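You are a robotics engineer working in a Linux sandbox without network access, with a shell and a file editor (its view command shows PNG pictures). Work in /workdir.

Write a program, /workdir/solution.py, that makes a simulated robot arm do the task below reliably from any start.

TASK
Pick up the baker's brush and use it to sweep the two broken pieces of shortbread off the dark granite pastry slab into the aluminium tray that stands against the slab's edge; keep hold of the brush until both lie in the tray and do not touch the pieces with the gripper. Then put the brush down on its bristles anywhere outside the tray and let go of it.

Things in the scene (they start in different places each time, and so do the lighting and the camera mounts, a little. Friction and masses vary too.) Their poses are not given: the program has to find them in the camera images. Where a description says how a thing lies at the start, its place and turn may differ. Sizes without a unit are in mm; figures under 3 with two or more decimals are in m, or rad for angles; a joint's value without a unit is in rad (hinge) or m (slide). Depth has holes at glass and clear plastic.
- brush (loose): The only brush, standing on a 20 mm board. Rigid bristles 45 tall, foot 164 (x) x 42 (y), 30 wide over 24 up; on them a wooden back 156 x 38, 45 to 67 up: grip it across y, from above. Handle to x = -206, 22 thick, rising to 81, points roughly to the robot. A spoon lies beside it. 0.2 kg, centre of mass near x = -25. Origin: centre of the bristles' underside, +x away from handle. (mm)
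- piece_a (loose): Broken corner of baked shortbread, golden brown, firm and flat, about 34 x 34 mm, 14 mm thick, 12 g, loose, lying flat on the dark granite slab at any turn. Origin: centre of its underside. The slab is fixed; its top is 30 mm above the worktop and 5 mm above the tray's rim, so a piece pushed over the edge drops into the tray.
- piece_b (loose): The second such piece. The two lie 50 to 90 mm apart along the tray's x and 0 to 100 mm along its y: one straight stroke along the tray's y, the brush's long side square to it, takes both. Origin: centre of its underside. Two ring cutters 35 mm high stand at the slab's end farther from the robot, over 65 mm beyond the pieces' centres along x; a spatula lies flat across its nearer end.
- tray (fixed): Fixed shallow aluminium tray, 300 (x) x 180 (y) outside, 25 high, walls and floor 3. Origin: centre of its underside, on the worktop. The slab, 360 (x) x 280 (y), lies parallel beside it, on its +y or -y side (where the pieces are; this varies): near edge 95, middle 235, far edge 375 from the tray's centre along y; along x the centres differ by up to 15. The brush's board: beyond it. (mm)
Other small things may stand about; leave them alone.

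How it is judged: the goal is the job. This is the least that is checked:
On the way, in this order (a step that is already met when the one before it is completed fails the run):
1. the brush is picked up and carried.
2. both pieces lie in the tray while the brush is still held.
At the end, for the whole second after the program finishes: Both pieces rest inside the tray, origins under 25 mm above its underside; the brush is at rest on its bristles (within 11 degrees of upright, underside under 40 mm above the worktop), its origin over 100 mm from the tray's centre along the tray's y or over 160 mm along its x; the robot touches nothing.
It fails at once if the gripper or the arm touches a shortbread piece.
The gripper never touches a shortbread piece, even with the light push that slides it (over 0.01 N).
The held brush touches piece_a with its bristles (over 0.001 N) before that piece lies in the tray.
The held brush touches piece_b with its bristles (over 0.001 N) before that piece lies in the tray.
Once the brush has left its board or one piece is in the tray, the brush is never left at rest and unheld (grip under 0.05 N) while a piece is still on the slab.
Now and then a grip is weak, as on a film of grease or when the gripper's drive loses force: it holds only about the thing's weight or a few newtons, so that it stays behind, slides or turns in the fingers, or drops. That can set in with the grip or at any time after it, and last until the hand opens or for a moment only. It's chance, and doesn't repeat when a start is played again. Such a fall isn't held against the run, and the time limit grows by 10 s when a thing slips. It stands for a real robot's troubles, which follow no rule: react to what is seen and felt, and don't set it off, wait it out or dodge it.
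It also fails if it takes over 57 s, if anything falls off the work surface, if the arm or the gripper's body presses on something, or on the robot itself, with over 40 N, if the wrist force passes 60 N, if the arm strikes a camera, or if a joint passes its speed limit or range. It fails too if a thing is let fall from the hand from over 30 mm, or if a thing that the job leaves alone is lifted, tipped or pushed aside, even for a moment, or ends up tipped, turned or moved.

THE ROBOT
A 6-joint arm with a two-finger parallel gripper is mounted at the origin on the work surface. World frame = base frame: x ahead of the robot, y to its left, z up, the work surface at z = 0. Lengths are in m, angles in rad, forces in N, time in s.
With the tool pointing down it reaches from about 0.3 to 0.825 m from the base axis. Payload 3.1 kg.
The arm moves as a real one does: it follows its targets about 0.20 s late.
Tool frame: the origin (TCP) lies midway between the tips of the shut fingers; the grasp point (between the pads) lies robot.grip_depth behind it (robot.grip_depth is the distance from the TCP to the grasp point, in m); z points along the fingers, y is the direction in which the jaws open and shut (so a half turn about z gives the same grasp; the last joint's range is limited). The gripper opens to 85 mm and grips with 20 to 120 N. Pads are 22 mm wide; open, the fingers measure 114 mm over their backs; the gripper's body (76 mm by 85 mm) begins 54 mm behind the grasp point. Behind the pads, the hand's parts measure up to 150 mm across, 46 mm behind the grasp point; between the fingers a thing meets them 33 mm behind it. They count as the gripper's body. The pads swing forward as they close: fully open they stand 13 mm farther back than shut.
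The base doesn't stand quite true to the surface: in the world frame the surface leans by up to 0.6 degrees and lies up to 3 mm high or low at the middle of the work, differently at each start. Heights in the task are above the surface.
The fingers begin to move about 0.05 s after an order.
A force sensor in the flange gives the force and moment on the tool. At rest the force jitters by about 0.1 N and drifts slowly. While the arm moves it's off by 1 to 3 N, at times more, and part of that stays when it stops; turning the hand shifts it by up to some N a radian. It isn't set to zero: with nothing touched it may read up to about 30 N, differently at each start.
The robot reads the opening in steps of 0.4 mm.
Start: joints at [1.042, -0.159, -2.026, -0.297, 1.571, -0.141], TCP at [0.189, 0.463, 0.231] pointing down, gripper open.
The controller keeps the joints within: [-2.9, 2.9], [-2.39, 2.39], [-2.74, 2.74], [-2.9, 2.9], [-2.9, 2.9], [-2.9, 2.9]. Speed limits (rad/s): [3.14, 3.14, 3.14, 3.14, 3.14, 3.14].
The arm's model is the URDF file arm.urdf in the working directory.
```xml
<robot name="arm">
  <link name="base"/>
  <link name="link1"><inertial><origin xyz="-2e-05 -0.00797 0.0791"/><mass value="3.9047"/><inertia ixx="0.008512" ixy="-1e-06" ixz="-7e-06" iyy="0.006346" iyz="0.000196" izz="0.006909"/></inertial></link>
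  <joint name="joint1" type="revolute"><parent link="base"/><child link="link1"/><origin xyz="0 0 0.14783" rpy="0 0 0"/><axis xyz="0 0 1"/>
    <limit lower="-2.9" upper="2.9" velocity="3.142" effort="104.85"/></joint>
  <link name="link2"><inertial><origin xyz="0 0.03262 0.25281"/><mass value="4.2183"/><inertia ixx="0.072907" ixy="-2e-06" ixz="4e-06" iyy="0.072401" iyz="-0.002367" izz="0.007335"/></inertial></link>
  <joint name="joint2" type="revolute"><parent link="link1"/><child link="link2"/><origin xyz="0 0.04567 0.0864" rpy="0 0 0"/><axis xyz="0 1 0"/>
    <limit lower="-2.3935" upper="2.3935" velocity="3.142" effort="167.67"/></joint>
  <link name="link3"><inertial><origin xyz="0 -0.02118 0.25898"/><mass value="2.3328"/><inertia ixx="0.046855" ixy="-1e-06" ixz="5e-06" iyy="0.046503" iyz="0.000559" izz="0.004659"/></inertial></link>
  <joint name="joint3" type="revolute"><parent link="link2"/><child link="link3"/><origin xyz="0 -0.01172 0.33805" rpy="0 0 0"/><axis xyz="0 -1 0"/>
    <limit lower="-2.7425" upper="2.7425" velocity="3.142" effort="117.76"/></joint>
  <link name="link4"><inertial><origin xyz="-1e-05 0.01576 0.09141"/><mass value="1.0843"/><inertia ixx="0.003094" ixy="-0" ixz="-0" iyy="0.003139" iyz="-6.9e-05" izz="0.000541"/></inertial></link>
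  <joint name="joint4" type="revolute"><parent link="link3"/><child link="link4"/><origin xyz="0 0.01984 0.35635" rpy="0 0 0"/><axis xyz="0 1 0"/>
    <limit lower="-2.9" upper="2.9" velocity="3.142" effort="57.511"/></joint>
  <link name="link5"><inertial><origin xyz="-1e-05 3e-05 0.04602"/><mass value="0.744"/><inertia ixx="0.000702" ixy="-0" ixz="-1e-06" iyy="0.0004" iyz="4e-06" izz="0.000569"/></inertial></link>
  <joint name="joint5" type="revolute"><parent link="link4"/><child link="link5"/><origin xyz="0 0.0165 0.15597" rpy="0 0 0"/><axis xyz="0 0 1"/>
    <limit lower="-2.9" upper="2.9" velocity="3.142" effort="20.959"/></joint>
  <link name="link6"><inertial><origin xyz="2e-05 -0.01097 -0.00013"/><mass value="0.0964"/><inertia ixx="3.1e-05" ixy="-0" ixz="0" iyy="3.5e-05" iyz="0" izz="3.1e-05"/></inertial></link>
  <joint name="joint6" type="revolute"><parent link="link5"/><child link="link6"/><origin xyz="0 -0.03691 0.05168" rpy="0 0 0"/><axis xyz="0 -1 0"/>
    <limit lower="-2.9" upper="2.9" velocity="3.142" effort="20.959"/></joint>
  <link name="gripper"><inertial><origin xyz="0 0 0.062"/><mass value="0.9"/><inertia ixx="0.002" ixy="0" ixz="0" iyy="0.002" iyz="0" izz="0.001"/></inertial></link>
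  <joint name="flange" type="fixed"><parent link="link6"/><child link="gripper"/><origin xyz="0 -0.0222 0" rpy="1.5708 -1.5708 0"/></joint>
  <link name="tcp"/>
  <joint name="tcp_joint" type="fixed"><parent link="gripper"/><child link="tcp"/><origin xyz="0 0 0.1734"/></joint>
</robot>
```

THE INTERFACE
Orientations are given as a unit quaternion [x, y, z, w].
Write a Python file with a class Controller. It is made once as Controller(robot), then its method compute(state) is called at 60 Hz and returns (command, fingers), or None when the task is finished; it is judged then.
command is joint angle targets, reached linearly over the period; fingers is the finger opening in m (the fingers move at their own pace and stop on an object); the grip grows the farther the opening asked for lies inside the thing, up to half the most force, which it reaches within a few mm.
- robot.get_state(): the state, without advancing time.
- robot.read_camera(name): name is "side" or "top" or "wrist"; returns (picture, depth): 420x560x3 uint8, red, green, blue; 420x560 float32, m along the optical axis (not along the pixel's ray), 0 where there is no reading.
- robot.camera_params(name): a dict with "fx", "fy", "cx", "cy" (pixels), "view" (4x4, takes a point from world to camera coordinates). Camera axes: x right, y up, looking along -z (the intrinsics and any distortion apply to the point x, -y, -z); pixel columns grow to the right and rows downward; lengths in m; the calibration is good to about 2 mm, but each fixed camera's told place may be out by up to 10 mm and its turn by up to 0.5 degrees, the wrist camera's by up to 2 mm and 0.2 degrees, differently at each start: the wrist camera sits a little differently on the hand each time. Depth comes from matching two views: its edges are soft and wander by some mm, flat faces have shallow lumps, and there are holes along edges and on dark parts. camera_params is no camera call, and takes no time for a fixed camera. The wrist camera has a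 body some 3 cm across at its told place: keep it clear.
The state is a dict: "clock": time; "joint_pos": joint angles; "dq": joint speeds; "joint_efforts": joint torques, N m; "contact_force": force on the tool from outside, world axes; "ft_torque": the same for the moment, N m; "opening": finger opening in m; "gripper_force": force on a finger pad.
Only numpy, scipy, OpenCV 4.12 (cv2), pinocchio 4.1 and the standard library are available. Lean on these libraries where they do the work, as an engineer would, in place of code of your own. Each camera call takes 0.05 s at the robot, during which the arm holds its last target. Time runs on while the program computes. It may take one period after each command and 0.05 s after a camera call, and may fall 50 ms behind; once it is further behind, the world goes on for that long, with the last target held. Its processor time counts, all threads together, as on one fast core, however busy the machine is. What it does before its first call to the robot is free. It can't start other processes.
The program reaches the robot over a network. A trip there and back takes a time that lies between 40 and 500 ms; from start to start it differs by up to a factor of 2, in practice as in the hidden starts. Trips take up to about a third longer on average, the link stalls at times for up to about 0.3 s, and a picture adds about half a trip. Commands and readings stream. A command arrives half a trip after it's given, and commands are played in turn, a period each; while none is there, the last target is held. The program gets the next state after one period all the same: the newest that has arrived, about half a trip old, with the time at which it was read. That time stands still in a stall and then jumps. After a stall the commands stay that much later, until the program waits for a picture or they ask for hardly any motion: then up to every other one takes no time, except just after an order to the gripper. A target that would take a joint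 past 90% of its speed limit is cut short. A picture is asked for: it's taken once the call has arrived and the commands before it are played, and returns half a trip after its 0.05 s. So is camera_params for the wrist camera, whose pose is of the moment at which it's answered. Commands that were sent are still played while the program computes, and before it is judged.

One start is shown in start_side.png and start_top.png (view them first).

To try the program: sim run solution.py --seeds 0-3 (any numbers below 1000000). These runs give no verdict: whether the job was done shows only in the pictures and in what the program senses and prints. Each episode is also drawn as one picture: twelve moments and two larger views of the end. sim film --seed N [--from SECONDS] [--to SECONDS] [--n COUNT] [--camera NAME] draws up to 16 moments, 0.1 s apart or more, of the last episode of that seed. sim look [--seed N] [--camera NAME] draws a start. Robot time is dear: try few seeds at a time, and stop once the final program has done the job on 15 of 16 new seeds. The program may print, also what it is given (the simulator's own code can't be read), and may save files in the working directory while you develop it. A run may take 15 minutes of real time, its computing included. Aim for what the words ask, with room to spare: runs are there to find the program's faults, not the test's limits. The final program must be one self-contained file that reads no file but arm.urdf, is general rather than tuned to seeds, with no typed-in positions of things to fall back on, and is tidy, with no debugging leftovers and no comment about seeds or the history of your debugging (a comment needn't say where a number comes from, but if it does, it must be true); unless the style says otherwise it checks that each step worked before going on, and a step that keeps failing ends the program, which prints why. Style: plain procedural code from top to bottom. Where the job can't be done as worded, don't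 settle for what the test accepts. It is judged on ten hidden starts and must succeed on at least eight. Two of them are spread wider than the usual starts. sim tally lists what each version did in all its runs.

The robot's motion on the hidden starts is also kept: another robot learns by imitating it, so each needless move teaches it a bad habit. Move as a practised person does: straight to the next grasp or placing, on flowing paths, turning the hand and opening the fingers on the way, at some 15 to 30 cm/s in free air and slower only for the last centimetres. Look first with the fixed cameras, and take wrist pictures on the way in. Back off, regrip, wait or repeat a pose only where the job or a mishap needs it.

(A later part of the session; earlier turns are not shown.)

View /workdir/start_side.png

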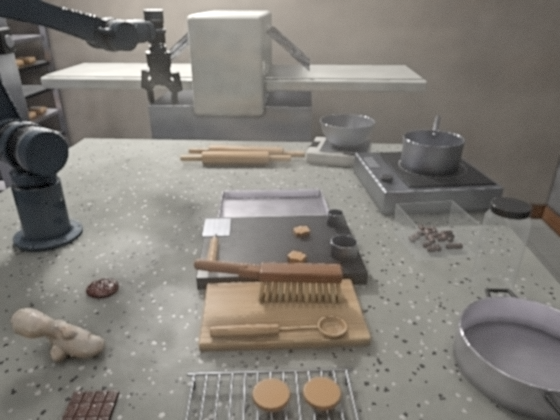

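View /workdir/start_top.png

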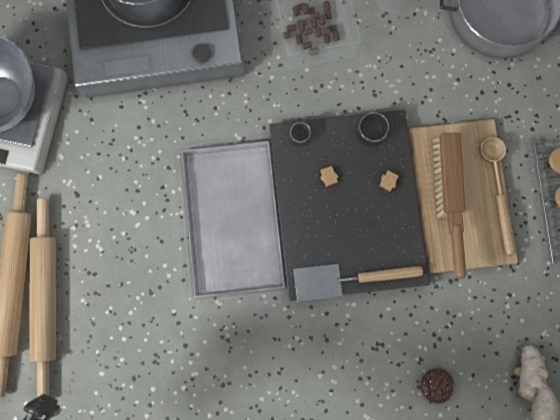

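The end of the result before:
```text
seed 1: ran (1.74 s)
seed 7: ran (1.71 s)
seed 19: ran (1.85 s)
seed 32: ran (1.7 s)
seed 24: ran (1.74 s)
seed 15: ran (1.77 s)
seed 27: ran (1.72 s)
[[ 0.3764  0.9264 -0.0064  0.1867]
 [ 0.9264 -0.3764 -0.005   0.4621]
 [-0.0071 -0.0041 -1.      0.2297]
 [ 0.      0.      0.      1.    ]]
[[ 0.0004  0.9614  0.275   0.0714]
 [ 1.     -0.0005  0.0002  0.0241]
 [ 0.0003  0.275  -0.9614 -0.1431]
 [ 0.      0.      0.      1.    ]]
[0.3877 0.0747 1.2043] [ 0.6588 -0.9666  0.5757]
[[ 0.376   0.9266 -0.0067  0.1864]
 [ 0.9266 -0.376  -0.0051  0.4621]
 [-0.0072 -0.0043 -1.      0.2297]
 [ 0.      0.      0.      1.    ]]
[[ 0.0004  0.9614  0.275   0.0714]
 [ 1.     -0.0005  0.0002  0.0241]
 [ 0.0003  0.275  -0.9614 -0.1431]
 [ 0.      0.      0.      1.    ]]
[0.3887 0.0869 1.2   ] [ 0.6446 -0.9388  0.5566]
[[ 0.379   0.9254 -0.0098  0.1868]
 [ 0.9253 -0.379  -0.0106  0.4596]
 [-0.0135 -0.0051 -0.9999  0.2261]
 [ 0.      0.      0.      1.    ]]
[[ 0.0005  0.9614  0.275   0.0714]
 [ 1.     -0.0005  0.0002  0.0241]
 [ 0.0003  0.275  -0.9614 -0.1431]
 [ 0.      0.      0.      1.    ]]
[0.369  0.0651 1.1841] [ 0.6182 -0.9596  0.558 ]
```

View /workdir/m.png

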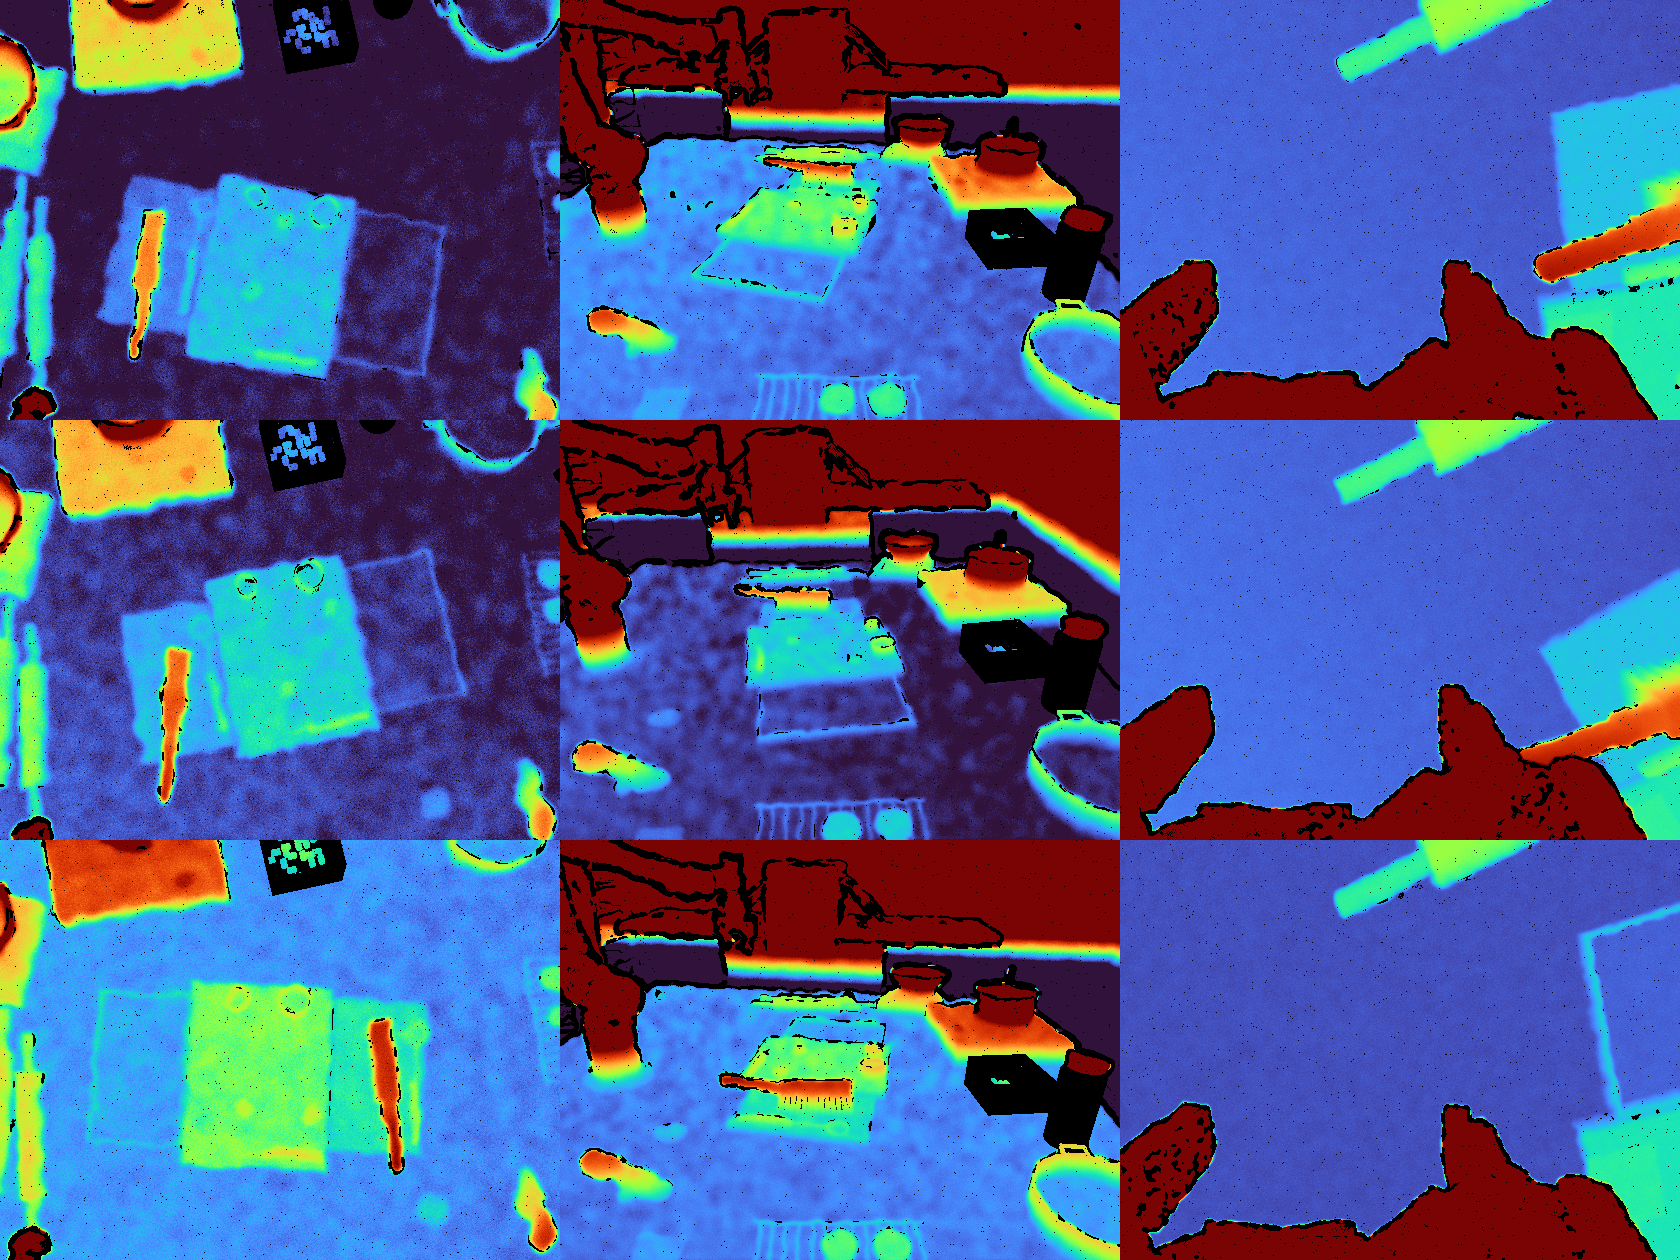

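```bash
cd /workdir; cat > z.py <<'E'
import pickle,numpy as np,cv2
o=[]
for i,(x,y) in zip((0,3,6,2),((100,160),(180,100),(140,120),(230,120))):
    rgb=pickle.load(open(f'data/p{i}.pkl','rb'))['top'][0]
    o.append(cv2.resize(rgb[y:y+230,x:x+280,::-1],None,fx=3,fy=3,interpolation=cv2.INTER_CUBIC))
cv2.imwrite('m.png',np.vstack([np.hstack(o[:2]),np.hstack(o[2:])]))
E
python3 z.py; mkdir -p looks; time (for s in $(seq 0 159); do f=$(sim look --seed $s --camera top | awk '{print $2}'); mv $f looks/$s.png; done)
```

View /workdir/m.png

```text

real	7m39.274s
user	0m5.626s
sys	0m1.286s
```

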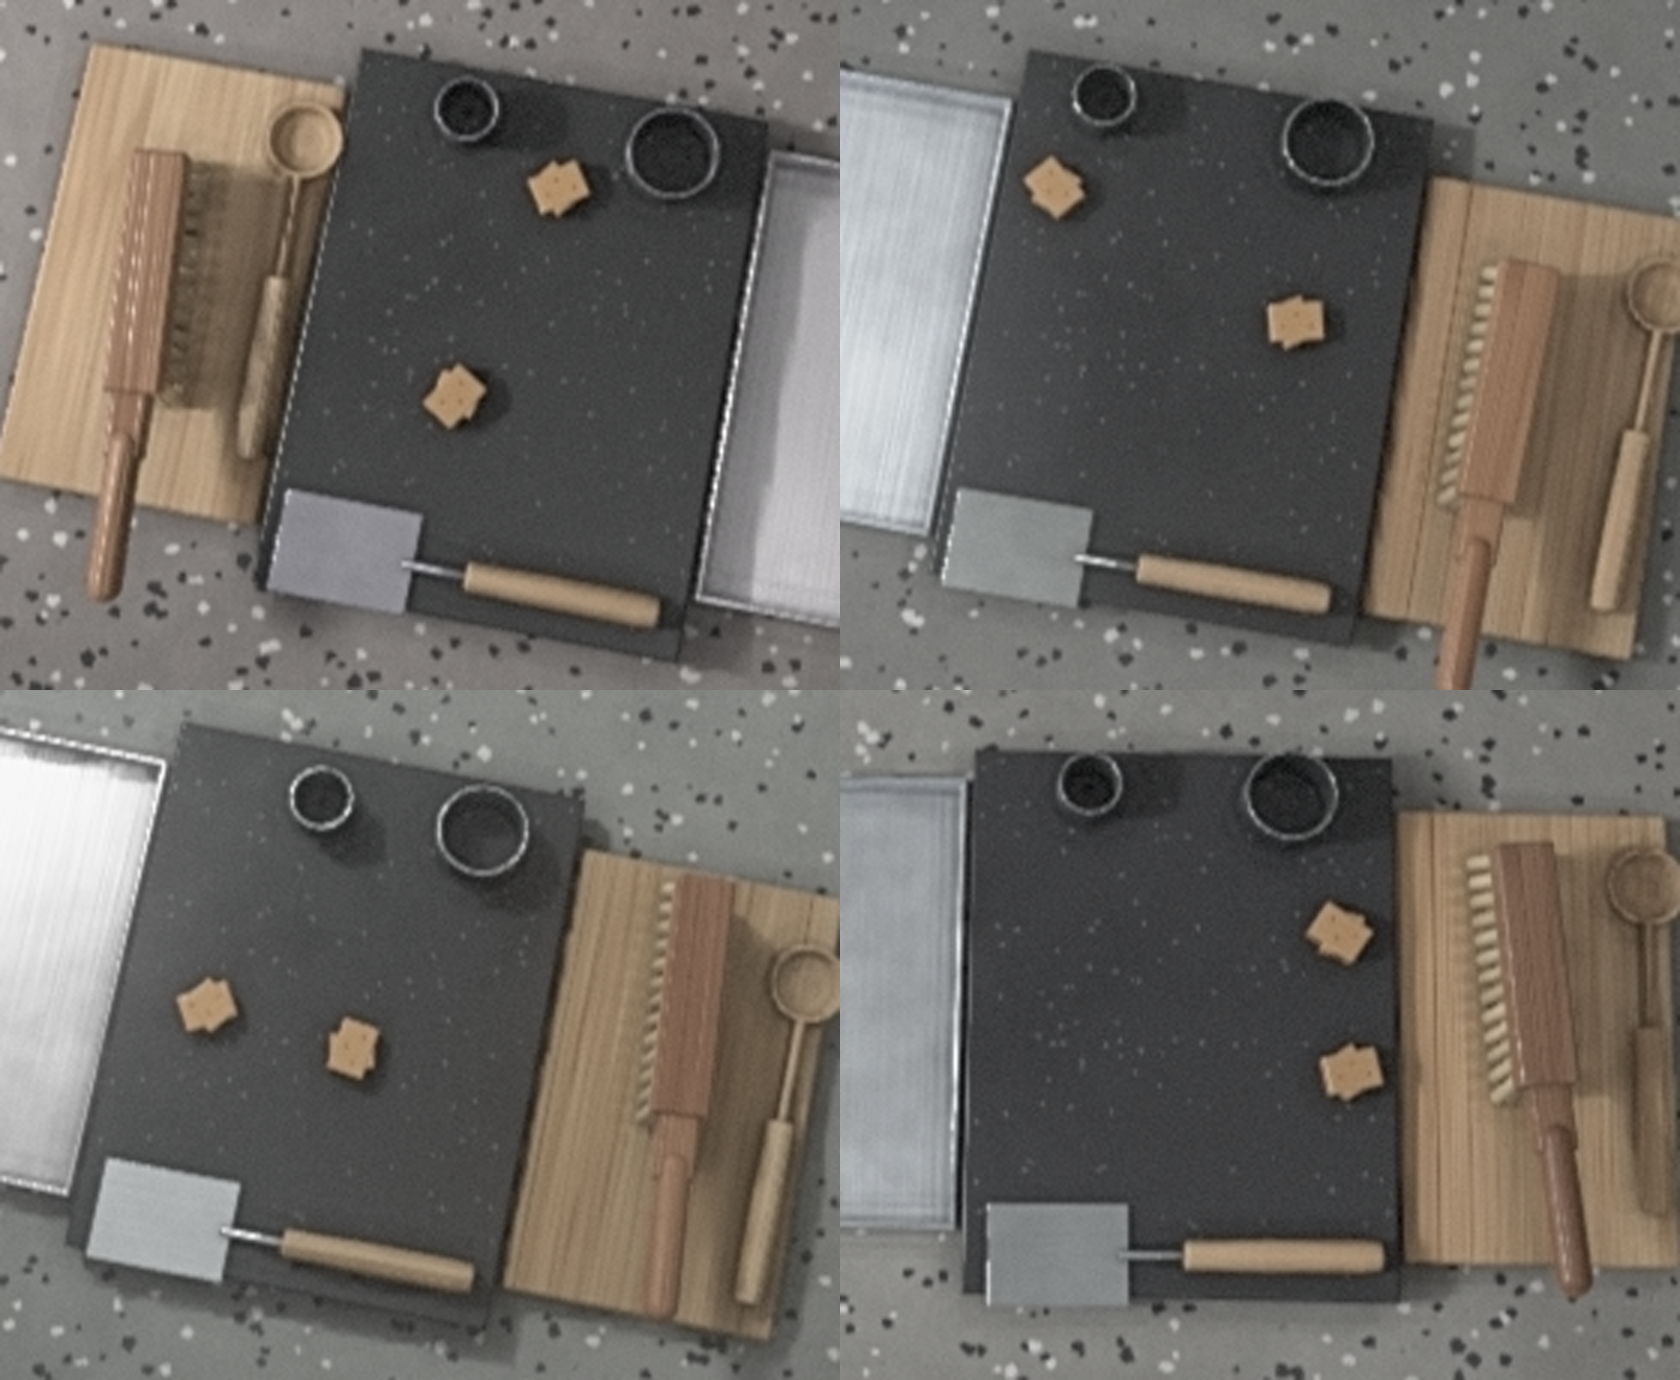

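```bash
cd /workdir; cat > st.py <<'E'
import cv2,numpy as np,pickle
out=[];res={}
for s in range(160):
    im=cv2.imread(f'looks/{s}.png'); g=cv2.medianBlur(im.max(2),5)
    t=np.percentile(g[120:330,200:380],15)*1.3
    m=cv2.morphologyEx((g<t).astype(np.uint8),cv2.MORPH_OPEN,np.ones((5,5)))
    m[:70]=0
    n,l,st,_=cv2.connectedComponentsWithStats(m); k=1+st[1:,4].argmax()
    c,(w,h),a=cv2.minAreaRect(np.argwhere(l==k)[:,::-1].astype(np.float32))
    if w>h: w,h,a=h,w,a-90
    if a>45:a-=180
    sc=280/w/2
    M=cv2.getRotationMatrix2D(c,a,sc); M[:,2]+=np.array([140,105])-c
    o=cv2.warpAffine(im,M,(280,210))
    hsv=cv2.cvtColor(o,cv2.COLOR_BGR2HSV); mm=(hsv[...,1]>70).astype(np.uint8); mm[:,:72]=0; mm[:,208:]=0
    n,l,st,ce=cv2.connectedComponentsWithStats(mm)
    P=[(2*(105-ce[i][1]),2*(140-ce[i][0])) for i in range(1,n) if 150<st[i,4]<420 and st[i,2]<30 and st[i,3]<30]
    side=1 if hsv[60:150,10:60,1].mean()<hsv[60:150,220:270,1].mean() else -1
    res[s]=(side,P); cv2.putText(o,str(s),(3,15),0,.5,(0,0,255),2); out.append(o)
for sd in(1,-1):
    P=np.array([p for s,(k,pp) in res.items() if k==sd for p in pp]); print(sd,len(P),np.percentile(P,[0,2,10,50,90,98,100],axis=0).round().T)
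hard=[]
for s,(k,P) in res.items():
    if len(P)!=2: print(s,P); continue
    P=np.array(P); dx=abs(P[0,0]-P[1,0])
    if dx>120 or P[:,0].max()>92 or (k==-1 and P[:,1].max()>85): print(s,k,P.round().tolist(),round(dx)); hard.append(s)
H=[out[s] for s in hard][:36]; H+=[out[0]*0]*(36-len(H))
cv2.imwrite('m.png',np.vstack([np.hstack(H[6*r:6*r+6]) for r in range(6)]))
E
python3 st.py
```

View /workdir/m.png

```text
1 179 [[-134.  -90.  -59.   -8.   57.   79.  109.]
 [-107.  -89.  -63.    9.   85.  104.  114.]]
-1 122 [[ -98.  -79.  -57.   -9.   60.   79.  128.]
 [-104.  -88.  -71.   -6.   66.   98.  100.]]
1 []
4 -1 [[94.0, 4.0], [-29.0, 39.0]] 123
15 []
25 []
38 1 [[94.0, 7.0], [24.0, 56.0]] 70
47 -1 [[59.0, 44.0], [-65.0, -54.0]] 124
54 [(np.float64(42.65284974093265), np.float64(-49.792746113989665))]
55 [(np.float64(-123.656050955414), np.float64(-2.331210191082789))]
58 [(np.float64(-53.61576354679801), np.float64(-69.64532019704433))]
66 [(np.float64(29.65789473684211), np.float64(8.986842105263179))]
67 -1 [[65.0, 0.0], [-76.0, -7.0]] 141
71 [(np.float64(51.7246963562753), np.float64(-71.58704453441294))]
72 []
75 -1 [[66.0, 29.0], [9.0, 97.0]] 58
85 -1 [[63.0, 59.0], [-31.0, 94.0]] 94
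88 -1 [[-6.0, 100.0], [-28.0, -104.0]] 22
92 -1 [[39.0, 86.0], [-37.0, -14.0]] 75
98 [(np.float64(-5.71974522292993), np.float64(40.64968152866243))]
106 []
109 1 [[64.0, 50.0], [-58.0, -57.0]] 122
118 -1 [[57.0, 100.0], [48.0, -84.0]] 9
127 [(np.float64(-96.51315789473682), np.float64(-31.19736842105266))]
145 -1 [[-10.0, 21.0], [-19.0, 91.0]] 9
151 1 [[109.0, 11.0], [38.0, -48.0]] 71
153 []
156 -1 [[128.0, 99.0], [-54.0, -9.0]] 183
```

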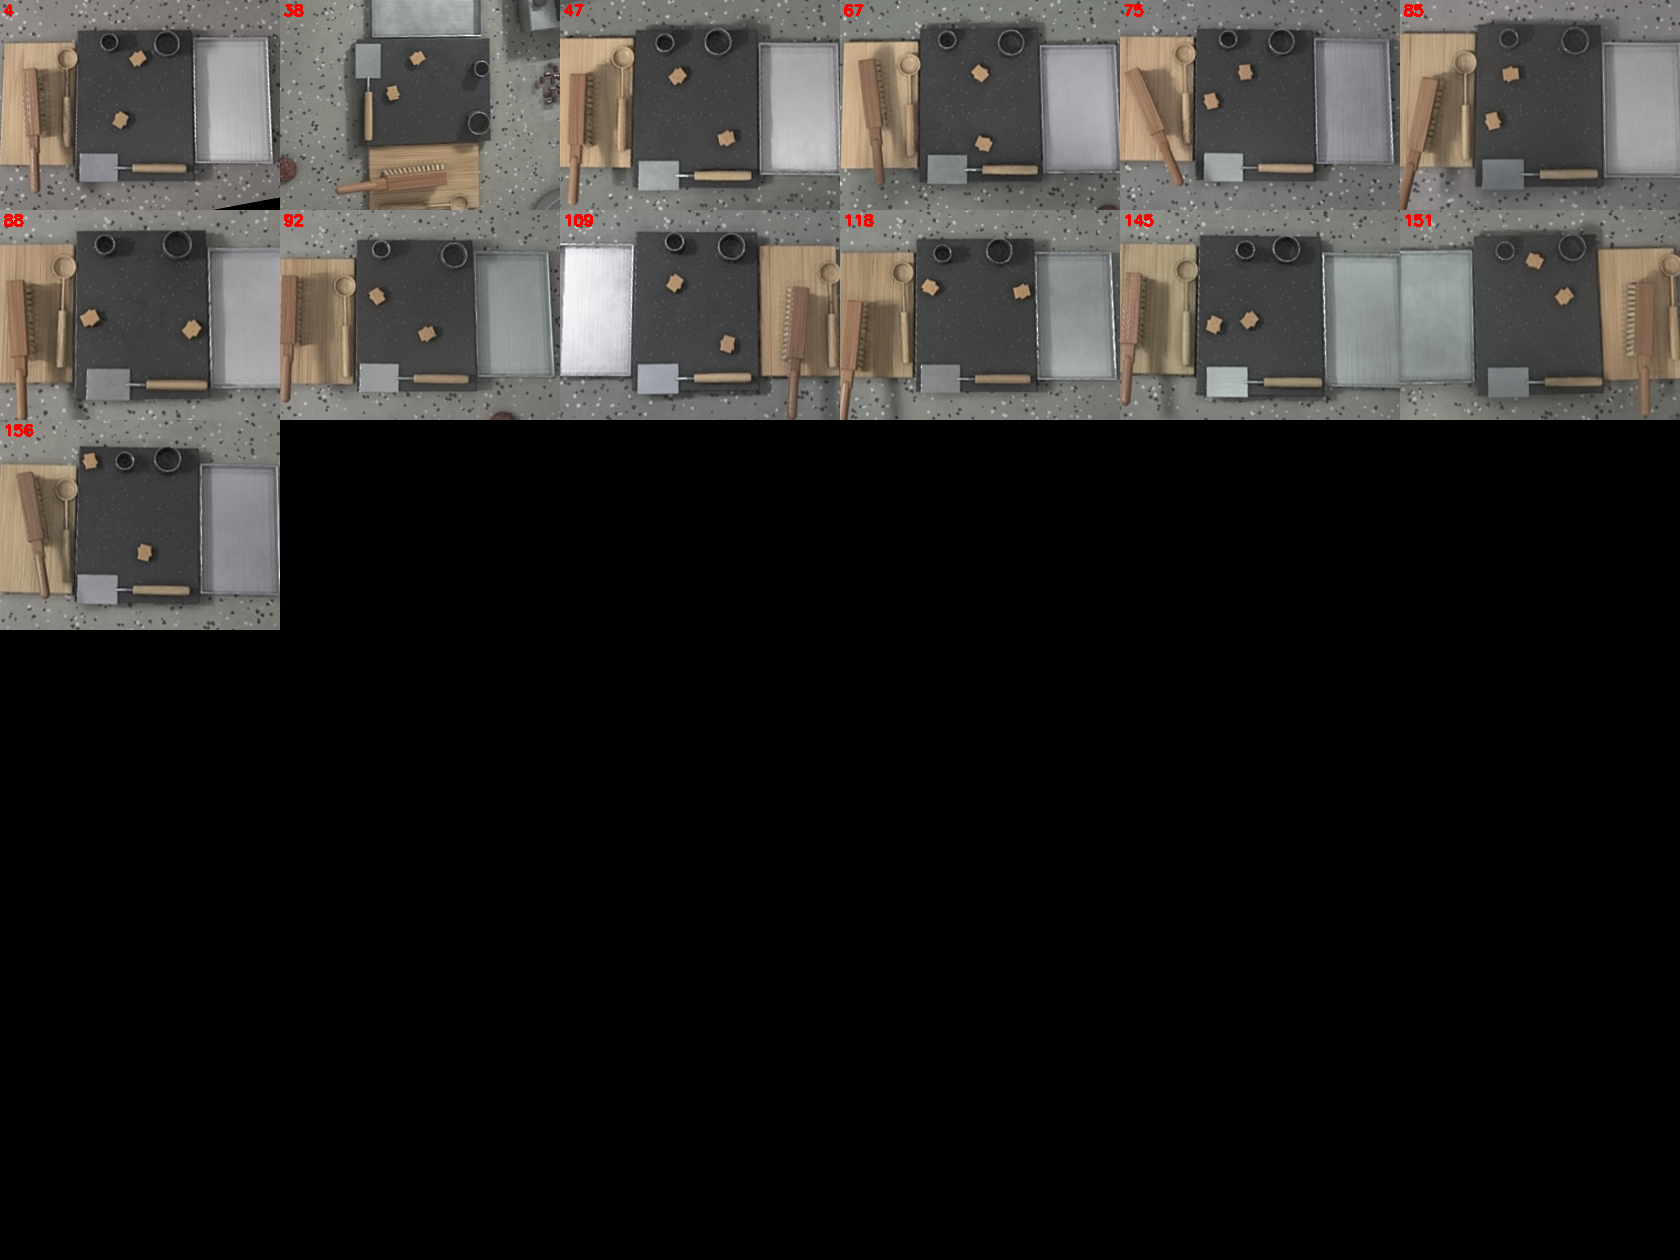

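```bash
cd /workdir; cat > solution.py <<'E'
"""Sweep two pieces of shortbread off a slab into a tray with a baker's brush.

Places are given in the slab frame: origin on the worktop under the slab's centre, x along its
long side away from the robot, z up. Functions that move the arm are generators which yield once
per control period.
"""
from types import SimpleNamespace

import cv2
import numpy as np
import pinocchio as pin

cv2.setNumThreads(1)
PERIOD = 1 / 60

# Sizes from the task.
SLAB_HALF = np.array([0.180, 0.140])
SLAB_TOP = 0.030
BOARD_TOP = 0.020
TRAY_HALF = np.array([0.150, 0.090])
TRAY_OFFSET = 0.235
PIECE_THICKNESS = 0.014
PIECE_RADIUS = 0.023
CUTTER_TOP = SLAB_TOP + 0.035
FOOT_HALF = np.array([0.082, 0.021])
BACK_HALF = np.array([0.078, 0.019])
BACK_TOP = 0.067
GRASP_POINT = np.array([-0.025, 0.0, 0.056])


class Failure(Exception):
    """The job cannot go on."""


# ---------------------------------------------------------------- geometry

def pose(x, y, z, yaw=0.0):
    c, s = np.cos(yaw), np.sin(yaw)
    return np.array([[c, -s, 0, x], [s, c, 0, y], [0, 0, 1, z], [0, 0, 0, 1.0]])


def yaw_of(frame):
    return np.arctan2(frame[1, 0], frame[0, 0])


def apply(frame, points):
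    return points @ frame[:3, :3].T + frame[:3, 3]


def fit_level(points, bands):
    """Fit z = a x + b y + c to the points near their median height, in narrowing bands."""
    design = np.c_[points[:, :2], np.ones(len(points))]
    plane = np.array([0.0, 0.0, np.median(points[:, 2])])
    for band in bands:
        near = np.abs(design @ plane - points[:, 2]) < band
        plane = np.linalg.lstsq(design[near], points[near, 2], rcond=None)[0]
    return plane


def worktop_frame(points):
    """The frame nearest to that of the points whose z = 0 is the worktop."""
    low = points[np.abs(points[:, 2]) < 0.035]
    if len(low) < 500:
        raise Failure("the worktop is not in view")
    low = low[low[:, 2] < np.percentile(low[:, 2], 20) + 0.012]
    a, b, c = fit_level(low, (0.010, 0.005, 0.003))
    frame = pose(0, 0, c)
    frame[:3, :3] = pin.exp3(np.array([b, -a, 0.0]))
    return frame


# ---------------------------------------------------------------- pictures

def take_picture(robot, name, params, place):
    rgb, depth = robot.read_camera(name)
    return SimpleNamespace(rgb=rgb, depth=depth, params=params, place=place)


def cloud(shot, step=1):
    """The point behind each pixel; NaN where there is no depth."""
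    k = shot.params
    depth = shot.depth[::step, ::step]
    depth = np.where(depth > 0, depth, np.nan)
    rows, cols = np.ogrid[:shot.depth.shape[0]:step, :shot.depth.shape[1]:step]
    rays = np.stack([(cols - k["cx"]) / k["fx"] * depth, (k["cy"] - rows) / k["fy"] * depth, -depth], -1)
    return apply(shot.place, rays)


def grid(centre, half, cell):
    """The x, y of the cells of a map."""
    xs, ys = (c + np.arange(-h, h + cell / 2, cell) for c, h in zip(centre, half))
    return np.stack(np.meshgrid(xs, ys), -1)


def plan_view(shot, image, cells, z):
    """An image of the shot, resampled at the cells of a map that lies at height z."""
    k = shot.params
    points = apply(np.linalg.inv(shot.place), np.dstack([cells, np.full(cells.shape[:2], z)]))
    cols = k["cx"] - k["fx"] * points[..., 0] / points[..., 2]
    rows = k["cy"] + k["fy"] * points[..., 1] / points[..., 2]
    return cv2.remap(image, cols.astype(np.float32), rows.astype(np.float32), cv2.INTER_LINEAR)


def opened(mask, size):
    return cv2.morphologyEx(mask.astype(np.uint8), cv2.MORPH_OPEN, np.ones((size, size), np.uint8)) > 0


def blobs(mask, least):
    """The masks of the connected parts with at least so many cells, largest first."""
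    _, labels, stats, _ = cv2.connectedComponentsWithStats(mask.astype(np.uint8))
    areas = stats[1:, cv2.CC_STAT_AREA]
    return [labels == i + 1 for i in np.argsort(-areas) if areas[i] >= least]


def golden(rgb):
    red, green, blue = np.moveaxis(rgb.astype(np.float32), -1, 0)
    return (red - blue > 0.25 * red) & (red - blue > 22) & (red > green)


# ---------------------------------------------------------------- finding things

def find_slab(shot):
    """The slab frame, in a levelled shot."""
    points = cloud(shot)
    value = cv2.medianBlur(shot.rgb.max(2), 3)
    worktop = np.median(value[np.abs(points[..., 2]) < 0.005])
    dark = (value < 0.8 * worktop) & (points[..., 2] > 0.017) & (points[..., 2] < 0.05)
    dark = cv2.morphologyEx(dark.astype(np.uint8), cv2.MORPH_CLOSE, np.ones((3, 3), np.uint8))
    for blob in blobs(opened(dark, 3), 5000):
        face = points[blob & np.isfinite(points[..., 2])][:, :2]
        centre, size, angle = cv2.minAreaRect(face.astype(np.float32))
        if np.abs(np.sort(size)[::-1] - 2 * SLAB_HALF).max() < 0.035:
            yaw = np.radians(angle) + (np.pi / 2 if size[0] < size[1] else 0)
            return pose(*centre, 0, (yaw + np.pi / 2) % np.pi - np.pi / 2)
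    raise Failure("the slab was not found")


def find_pieces(shot, centre, half, z):
    """The centres of the pieces seen whole in a rectangle, with their tops at height z."""
    cells = grid(centre, half, 0.001)
    found = []
    for blob in blobs(opened(golden(plan_view(shot, shot.rgb, cells, z)), 5), 750):
        outline = cells[blob]
        middle = outline.mean(0)
        if np.linalg.norm(outline - middle, axis=1).max() < PIECE_RADIUS + 0.008:
            found.append(middle)
    return found


def find_cutters(shot):
    """The two ring cutters, by their bright rims, as rows of x, y, radius, top."""
    cells = grid((0.135, 0), (0.095, 0.175), 0.0015)
    rgb = plan_view(shot, shot.rgb, cells, CUTTER_TOP)
    light = np.log(rgb.max(2) + 10.0).astype(np.float32)
    ridges = np.minimum(cv2.morphologyEx(light, cv2.MORPH_TOPHAT, np.ones((5, 5), np.uint8)), 0.5)
    radii = np.arange(0.015, 0.036, 0.001)
    spread = np.linalg.norm(grid((0, 0), (0.039, 0.039), 0.0015), axis=2)
    scores = []
    for radius in radii:
        ring = np.exp(-((spread - radius) / 0.0012) ** 2).astype(np.float32)
        scores.append(cv2.filter2D(ridges, -1, ring / ring.sum(), borderType=cv2.BORDER_CONSTANT))
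    scores = np.array(scores) * (np.abs(cells) < SLAB_HALF).all(2)
    cutters = []
    for _ in range(2):
        size, row, col = np.unravel_index(scores.argmax(), scores.shape)
        if scores[size, row, col] < 0.2:
            raise Failure("a ring cutter was not found")
        cutters.append([*cells[row, col], radii[size] + 0.002, CUTTER_TOP])
        scores[:, np.linalg.norm(cells - cells[row, col], axis=2) < radii[size] + 0.015] = 0
    return np.array(cutters)


def find_spatula(shot, known):
    """The outline of all else that lies on the slab, as rows of x, y, radius, top."""
    cells = grid((0, 0), SLAB_HALF - 0.010, 0.002)
    value = plan_view(shot, shot.rgb.max(2), cells, SLAB_TOP + 0.005)
    bright = value > 1.5 * np.median(value)
    for x, y, radius, _ in known:
        bright &= np.linalg.norm(cells - (x, y), axis=2) > radius + 0.014
    outline = [np.zeros((0, 2))]
    for blob in blobs(opened(bright, 3), 40):
        contour = cv2.findContours(blob.astype(np.uint8), cv2.RETR_EXTERNAL, cv2.CHAIN_APPROX_NONE)[0][0][::5, 0]
        outline.append(cells[contour[:, 1], contour[:, 0]])
    outline = np.vstack(outline)
    return np.c_[outline, np.tile((0.003, SLAB_TOP + 0.022), (len(outline), 1))]


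def find_brush(shot, step):
    """The pose of the standing brush, from the top of its back."""
    points = cloud(shot, step)
    x, y, z = np.moveaxis(points, -1, 0)
    high = (z > 0.072) & (z < 0.118) & (np.abs(x) < 0.36) & (np.abs(y) < 0.40)
    for blob in blobs(opened(high, 3), 400):
        body = points[blob]
        middle = body[:, :2].mean(0)
        axis = np.linalg.eigh(np.cov(body[:, :2].T))[1][:, 1]
        axis *= np.sign(axis[0])
        along, across = (body[:, :2] - middle) @ axis, (body[:, :2] - middle) @ (-axis[1], axis[0])
        tip = np.percentile(along, 99.5)
        if not 0.11 < tip - along.min() < 0.32 or across.std() > 0.016:
            continue
        top = np.median(body[along > tip - 0.14, 2])
        return pose(*(middle + (tip - BACK_HALF[0]) * axis), top - BACK_TOP, np.arctan2(axis[1], axis[0]))
    raise Failure("the brush was not found standing on its bristles")


def survey(robot):
    """Find everything with the top camera."""
    params = robot.camera_params("top")
    shot = take_picture(robot, "top", params, np.linalg.inv(params["view"]))
    level = worktop_frame(cloud(shot, 4).reshape(-1, 3))
    shot.place = np.linalg.inv(level) @ shot.place
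    slab = find_slab(shot)
    shot.place = np.linalg.inv(slab) @ shot.place
    pieces = find_pieces(shot, (0, 0), SLAB_HALF, SLAB_TOP + PIECE_THICKNESS)
    if len(pieces) != 2:
        raise Failure(f"{len(pieces)} pieces were found on the slab, not 2")
    cutters = find_cutters(shot)
    spatula = find_spatula(shot, [*cutters, *([*p, PIECE_RADIUS, 0] for p in pieces)])
    brush = find_brush(shot, 1)
    return SimpleNamespace(frame=pose(*slab[:2, 3], 0, yaw_of(slab)), top=shot, pieces=pieces, brush=brush,
                           obstacles=np.vstack([cutters, spatula]), side=-np.sign(brush[1, 3]))
E
cat > t1.py <<'E'
import pickle,time,numpy as np,cv2,solution as S
np.set_printoptions(precision=4,suppress=True)
class R:
    def __init__(s,d): s.d=d
    def read_camera(s,n): return s.d[n][:2]
    def camera_params(s,n): return s.d[n][2]
def draw(sc,extra=None):
    cells=S.grid((0,0),(.24,.38),.001); im=S.plan_view(sc.top,sc.top.rgb,cells,.035)[...,::-1].copy()
    px=lambda p:(int(round(p[0]*1e3+240)),int(round(p[1]*1e3+380)))
    cv2.rectangle(im,px(-S.SLAB_HALF),px(S.SLAB_HALF),(0,255,0))
    for o in sc.obstacles: cv2.circle(im,px(o),int(o[2]*1e3),(0,0,255))
    for p in sc.pieces: cv2.circle(im,px(p),23,(255,255,0))
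    c=S.apply(sc.brush,np.array([[1,1,0],[1,-1,0],[-1,-1,0],[-1,1,0]])*[.082,.021,0]); cv2.polylines(im,[np.array([px(p) for p in c])],True,(255,0,0))
    if extra: extra(im,px)
    return im[::-1]
if __name__=='__main__':
  o=[]
  for i in range(8):
    d=pickle.load(open(f'data/p{i}.pkl','rb')); t=time.time(); sc=S.survey(R(d)); print(time.time()-t,sc.frame[:2,3],sc.brush[:3,3],len(sc.obstacles),sc.obstacles[:2,:3].ravel(),sc.pieces); o.append(draw(sc))
  cv2.imwrite('m.png',np.vstack([np.hstack(o[:4]),np.hstack(o[4:])]))
E
OMP_NUM_THREADS=1 python3 t1.py
```

View /workdir/m.png

```text
Traceback (most recent call last):
  File "/workdir/t1.py", line 19, in <module>
    d=pickle.load(open(f'data/p{i}.pkl','rb')); t=time.time(); sc=S.survey(R(d)); print(time.time()-t,sc.frame[:2,3],sc.brush[:3,3],len(sc.obstacles),sc.obstacles[:2,:3].ravel(),sc.pieces); o.append(draw(sc))
                                                                  ~~~~~~~~^^^^^^
  File "/workdir/solution.py", line 213, in survey
    slab = find_slab(shot)
  File "/workdir/solution.py", line 135, in find_slab
    raise Failure("the slab was not found")
solution.Failure: the slab was not found
```

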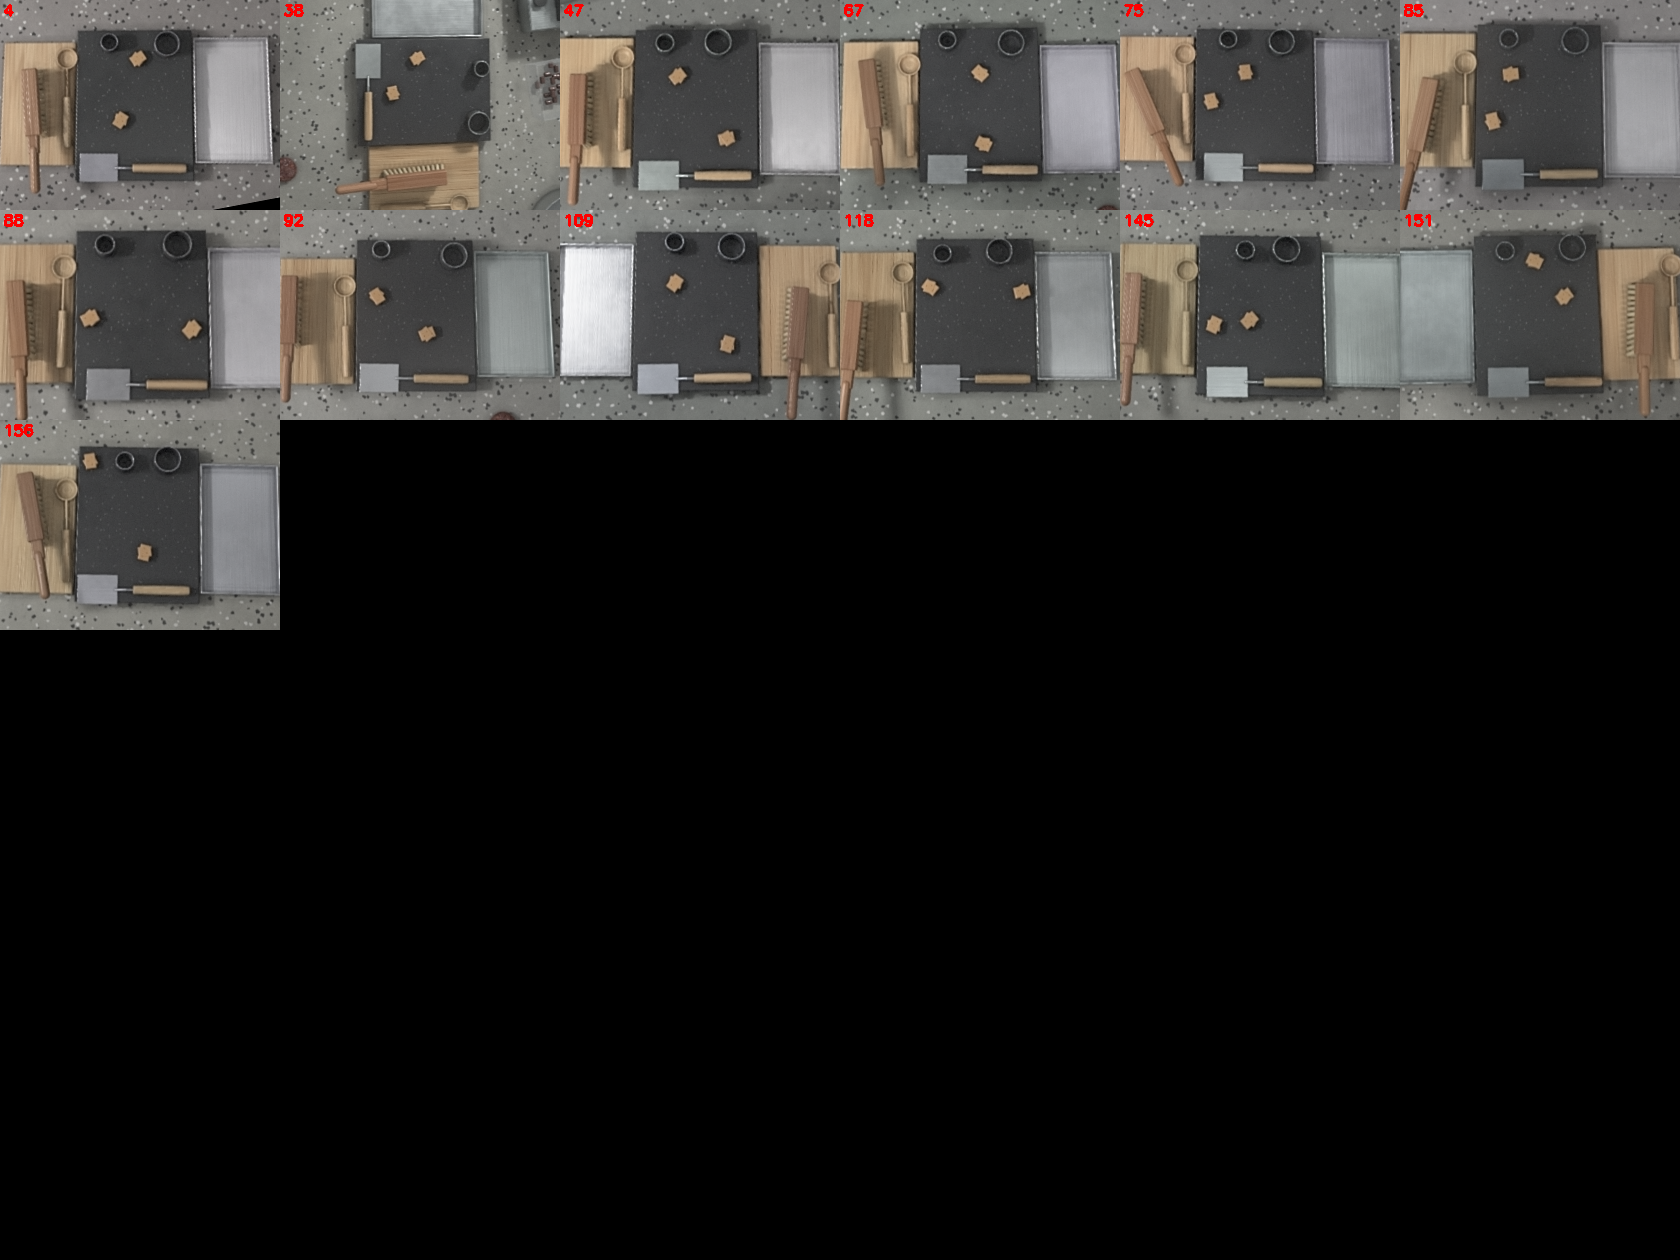

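```bash
cd /workdir; python3 - <<'E'
s=open('solution.py').read()
a=s.index('def find_slab'); b=s.index('def find_pieces')
s=s[:a]+'''def find_slab(shot):
    """The slab frame, in a levelled shot: the slab-sized rectangle that best covers the dark, raised cells."""
    height = cloud(shot)[..., 2]
    rgb = cv2.medianBlur(shot.rgb, 3)
    value = rgb.max(2)
    worktop = np.median(value[np.abs(height) < 0.005])
    dark = (value < 0.8 * worktop) & (rgb[..., 0] < 1.25 * rgb[..., 2]) & (height > 0.012) & (height < 0.05)
    parts = blobs(opened(dark, 3), 5000)
    if not parts:
        raise Failure("the slab was not found")
    cells = grid((0.55, 0), (0.4, 0.5), 0.002)
    face = cells[plan_view(shot, parts[0].astype(np.float32), cells, SLAB_TOP) > 0.5]
    centre, size, angle = cv2.minAreaRect(face.astype(np.float32))
    yaw = np.radians(angle) + (np.pi / 2 if size[0] < size[1] else 0)
    yaw = (yaw + np.pi / 2) % np.pi - np.pi / 2

    def overhang(guess):
        local = (face[::3] - guess[:2]) @ pose(0, 0, 0, guess[2] / 0.15)[:2, :2]
        return 1 - expit((SLAB_HALF - np.abs(local)) / 0.002).prod(1).mean()

    guess = np.array([*centre, 0.15 * yaw])
    fit = minimize(overhang, guess, method="Nelder-Mead", options={
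        "initial_simplex": guess + 0.005 * np.eye(4, 3), "xatol": 3e-4, "fatol": 1})
    if fit.fun > 0.15 or len(face) * 0.002 ** 2 < 0.6 * 4 * SLAB_HALF.prod():
        raise Failure("the slab was not found")
    return pose(*fit.x[:2], 0, fit.x[2] / 0.15)


'''+s[b:]
s=s.replace("import pinocchio as pin\n","import pinocchio as pin\nfrom scipy.optimize import minimize\nfrom scipy.special import expit\n")
open('solution.py','w').write(s)
E
OMP_NUM_THREADS=1 python3 t1.py
```

View /workdir/m.png

```text
0.14465570449829102 [0.4471 0.1019] [-0.0067  0.2367  0.0214] 58 [ 0.1435  0.0605  0.022   0.1405 -0.0775  0.031 ] [array([ 0.1063, -0.0084]), array([-0.0415,  0.0323])]
0.1122438907623291 [0.5233 0.0651] [-0.0351  0.2311  0.0192] 61 [ 0.1435  0.059   0.022   0.1435 -0.064   0.031 ] [array([ 0.0709, -0.093 ]), array([-0.0705,  0.022 ])]
0.11008000373840332 [ 0.5394 -0.0339] [ 0.0251 -0.2166  0.0172] 58 [ 0.1465  0.062   0.021   0.142  -0.0685  0.031 ] [array([ 0.055 , -0.1032]), array([-0.0348, -0.1101])]
0.11314654350280762 [0.5837 0.0436] [ 0.001  -0.2052  0.0185] 61 [ 0.1435 -0.07    0.031   0.1465  0.0815  0.021 ] [array([ 0.024 , -0.0716]), array([0.0842, 0.1026])]
0.11297202110290527 [0.5095 0.1294] [ 0.0214 -0.2359  0.0175] 57 [ 0.136   0.047   0.021   0.1375 -0.064   0.03  ] [array([-0.0701,  0.0237]), array([-0.0824, -0.1086])]
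0.12722206115722656 [0.4388 0.0982] [-0.0396  0.269   0.0191] 58 [ 0.136   0.041   0.022   0.142  -0.0745  0.031 ] [array([ 0.0593, -0.0714]), array([-0.0182, -0.0391])]
0.1394364833831787 [0.5245 0.1536] [ 0.0519 -0.2263  0.0177] 59 [ 0.136   0.0335  0.022   0.136  -0.0745  0.031 ] [array([-0.0196, -0.0209]), array([-0.0121,  0.0779])]
0.12915349006652832 [ 0.5077 -0.0375] [0.0426 0.2599 0.0171] 56 [ 0.133   0.05    0.022   0.127  -0.0535  0.031 ] [array([ 0.0143, -0.0148]), array([-0.0801,  0.0446])]
```

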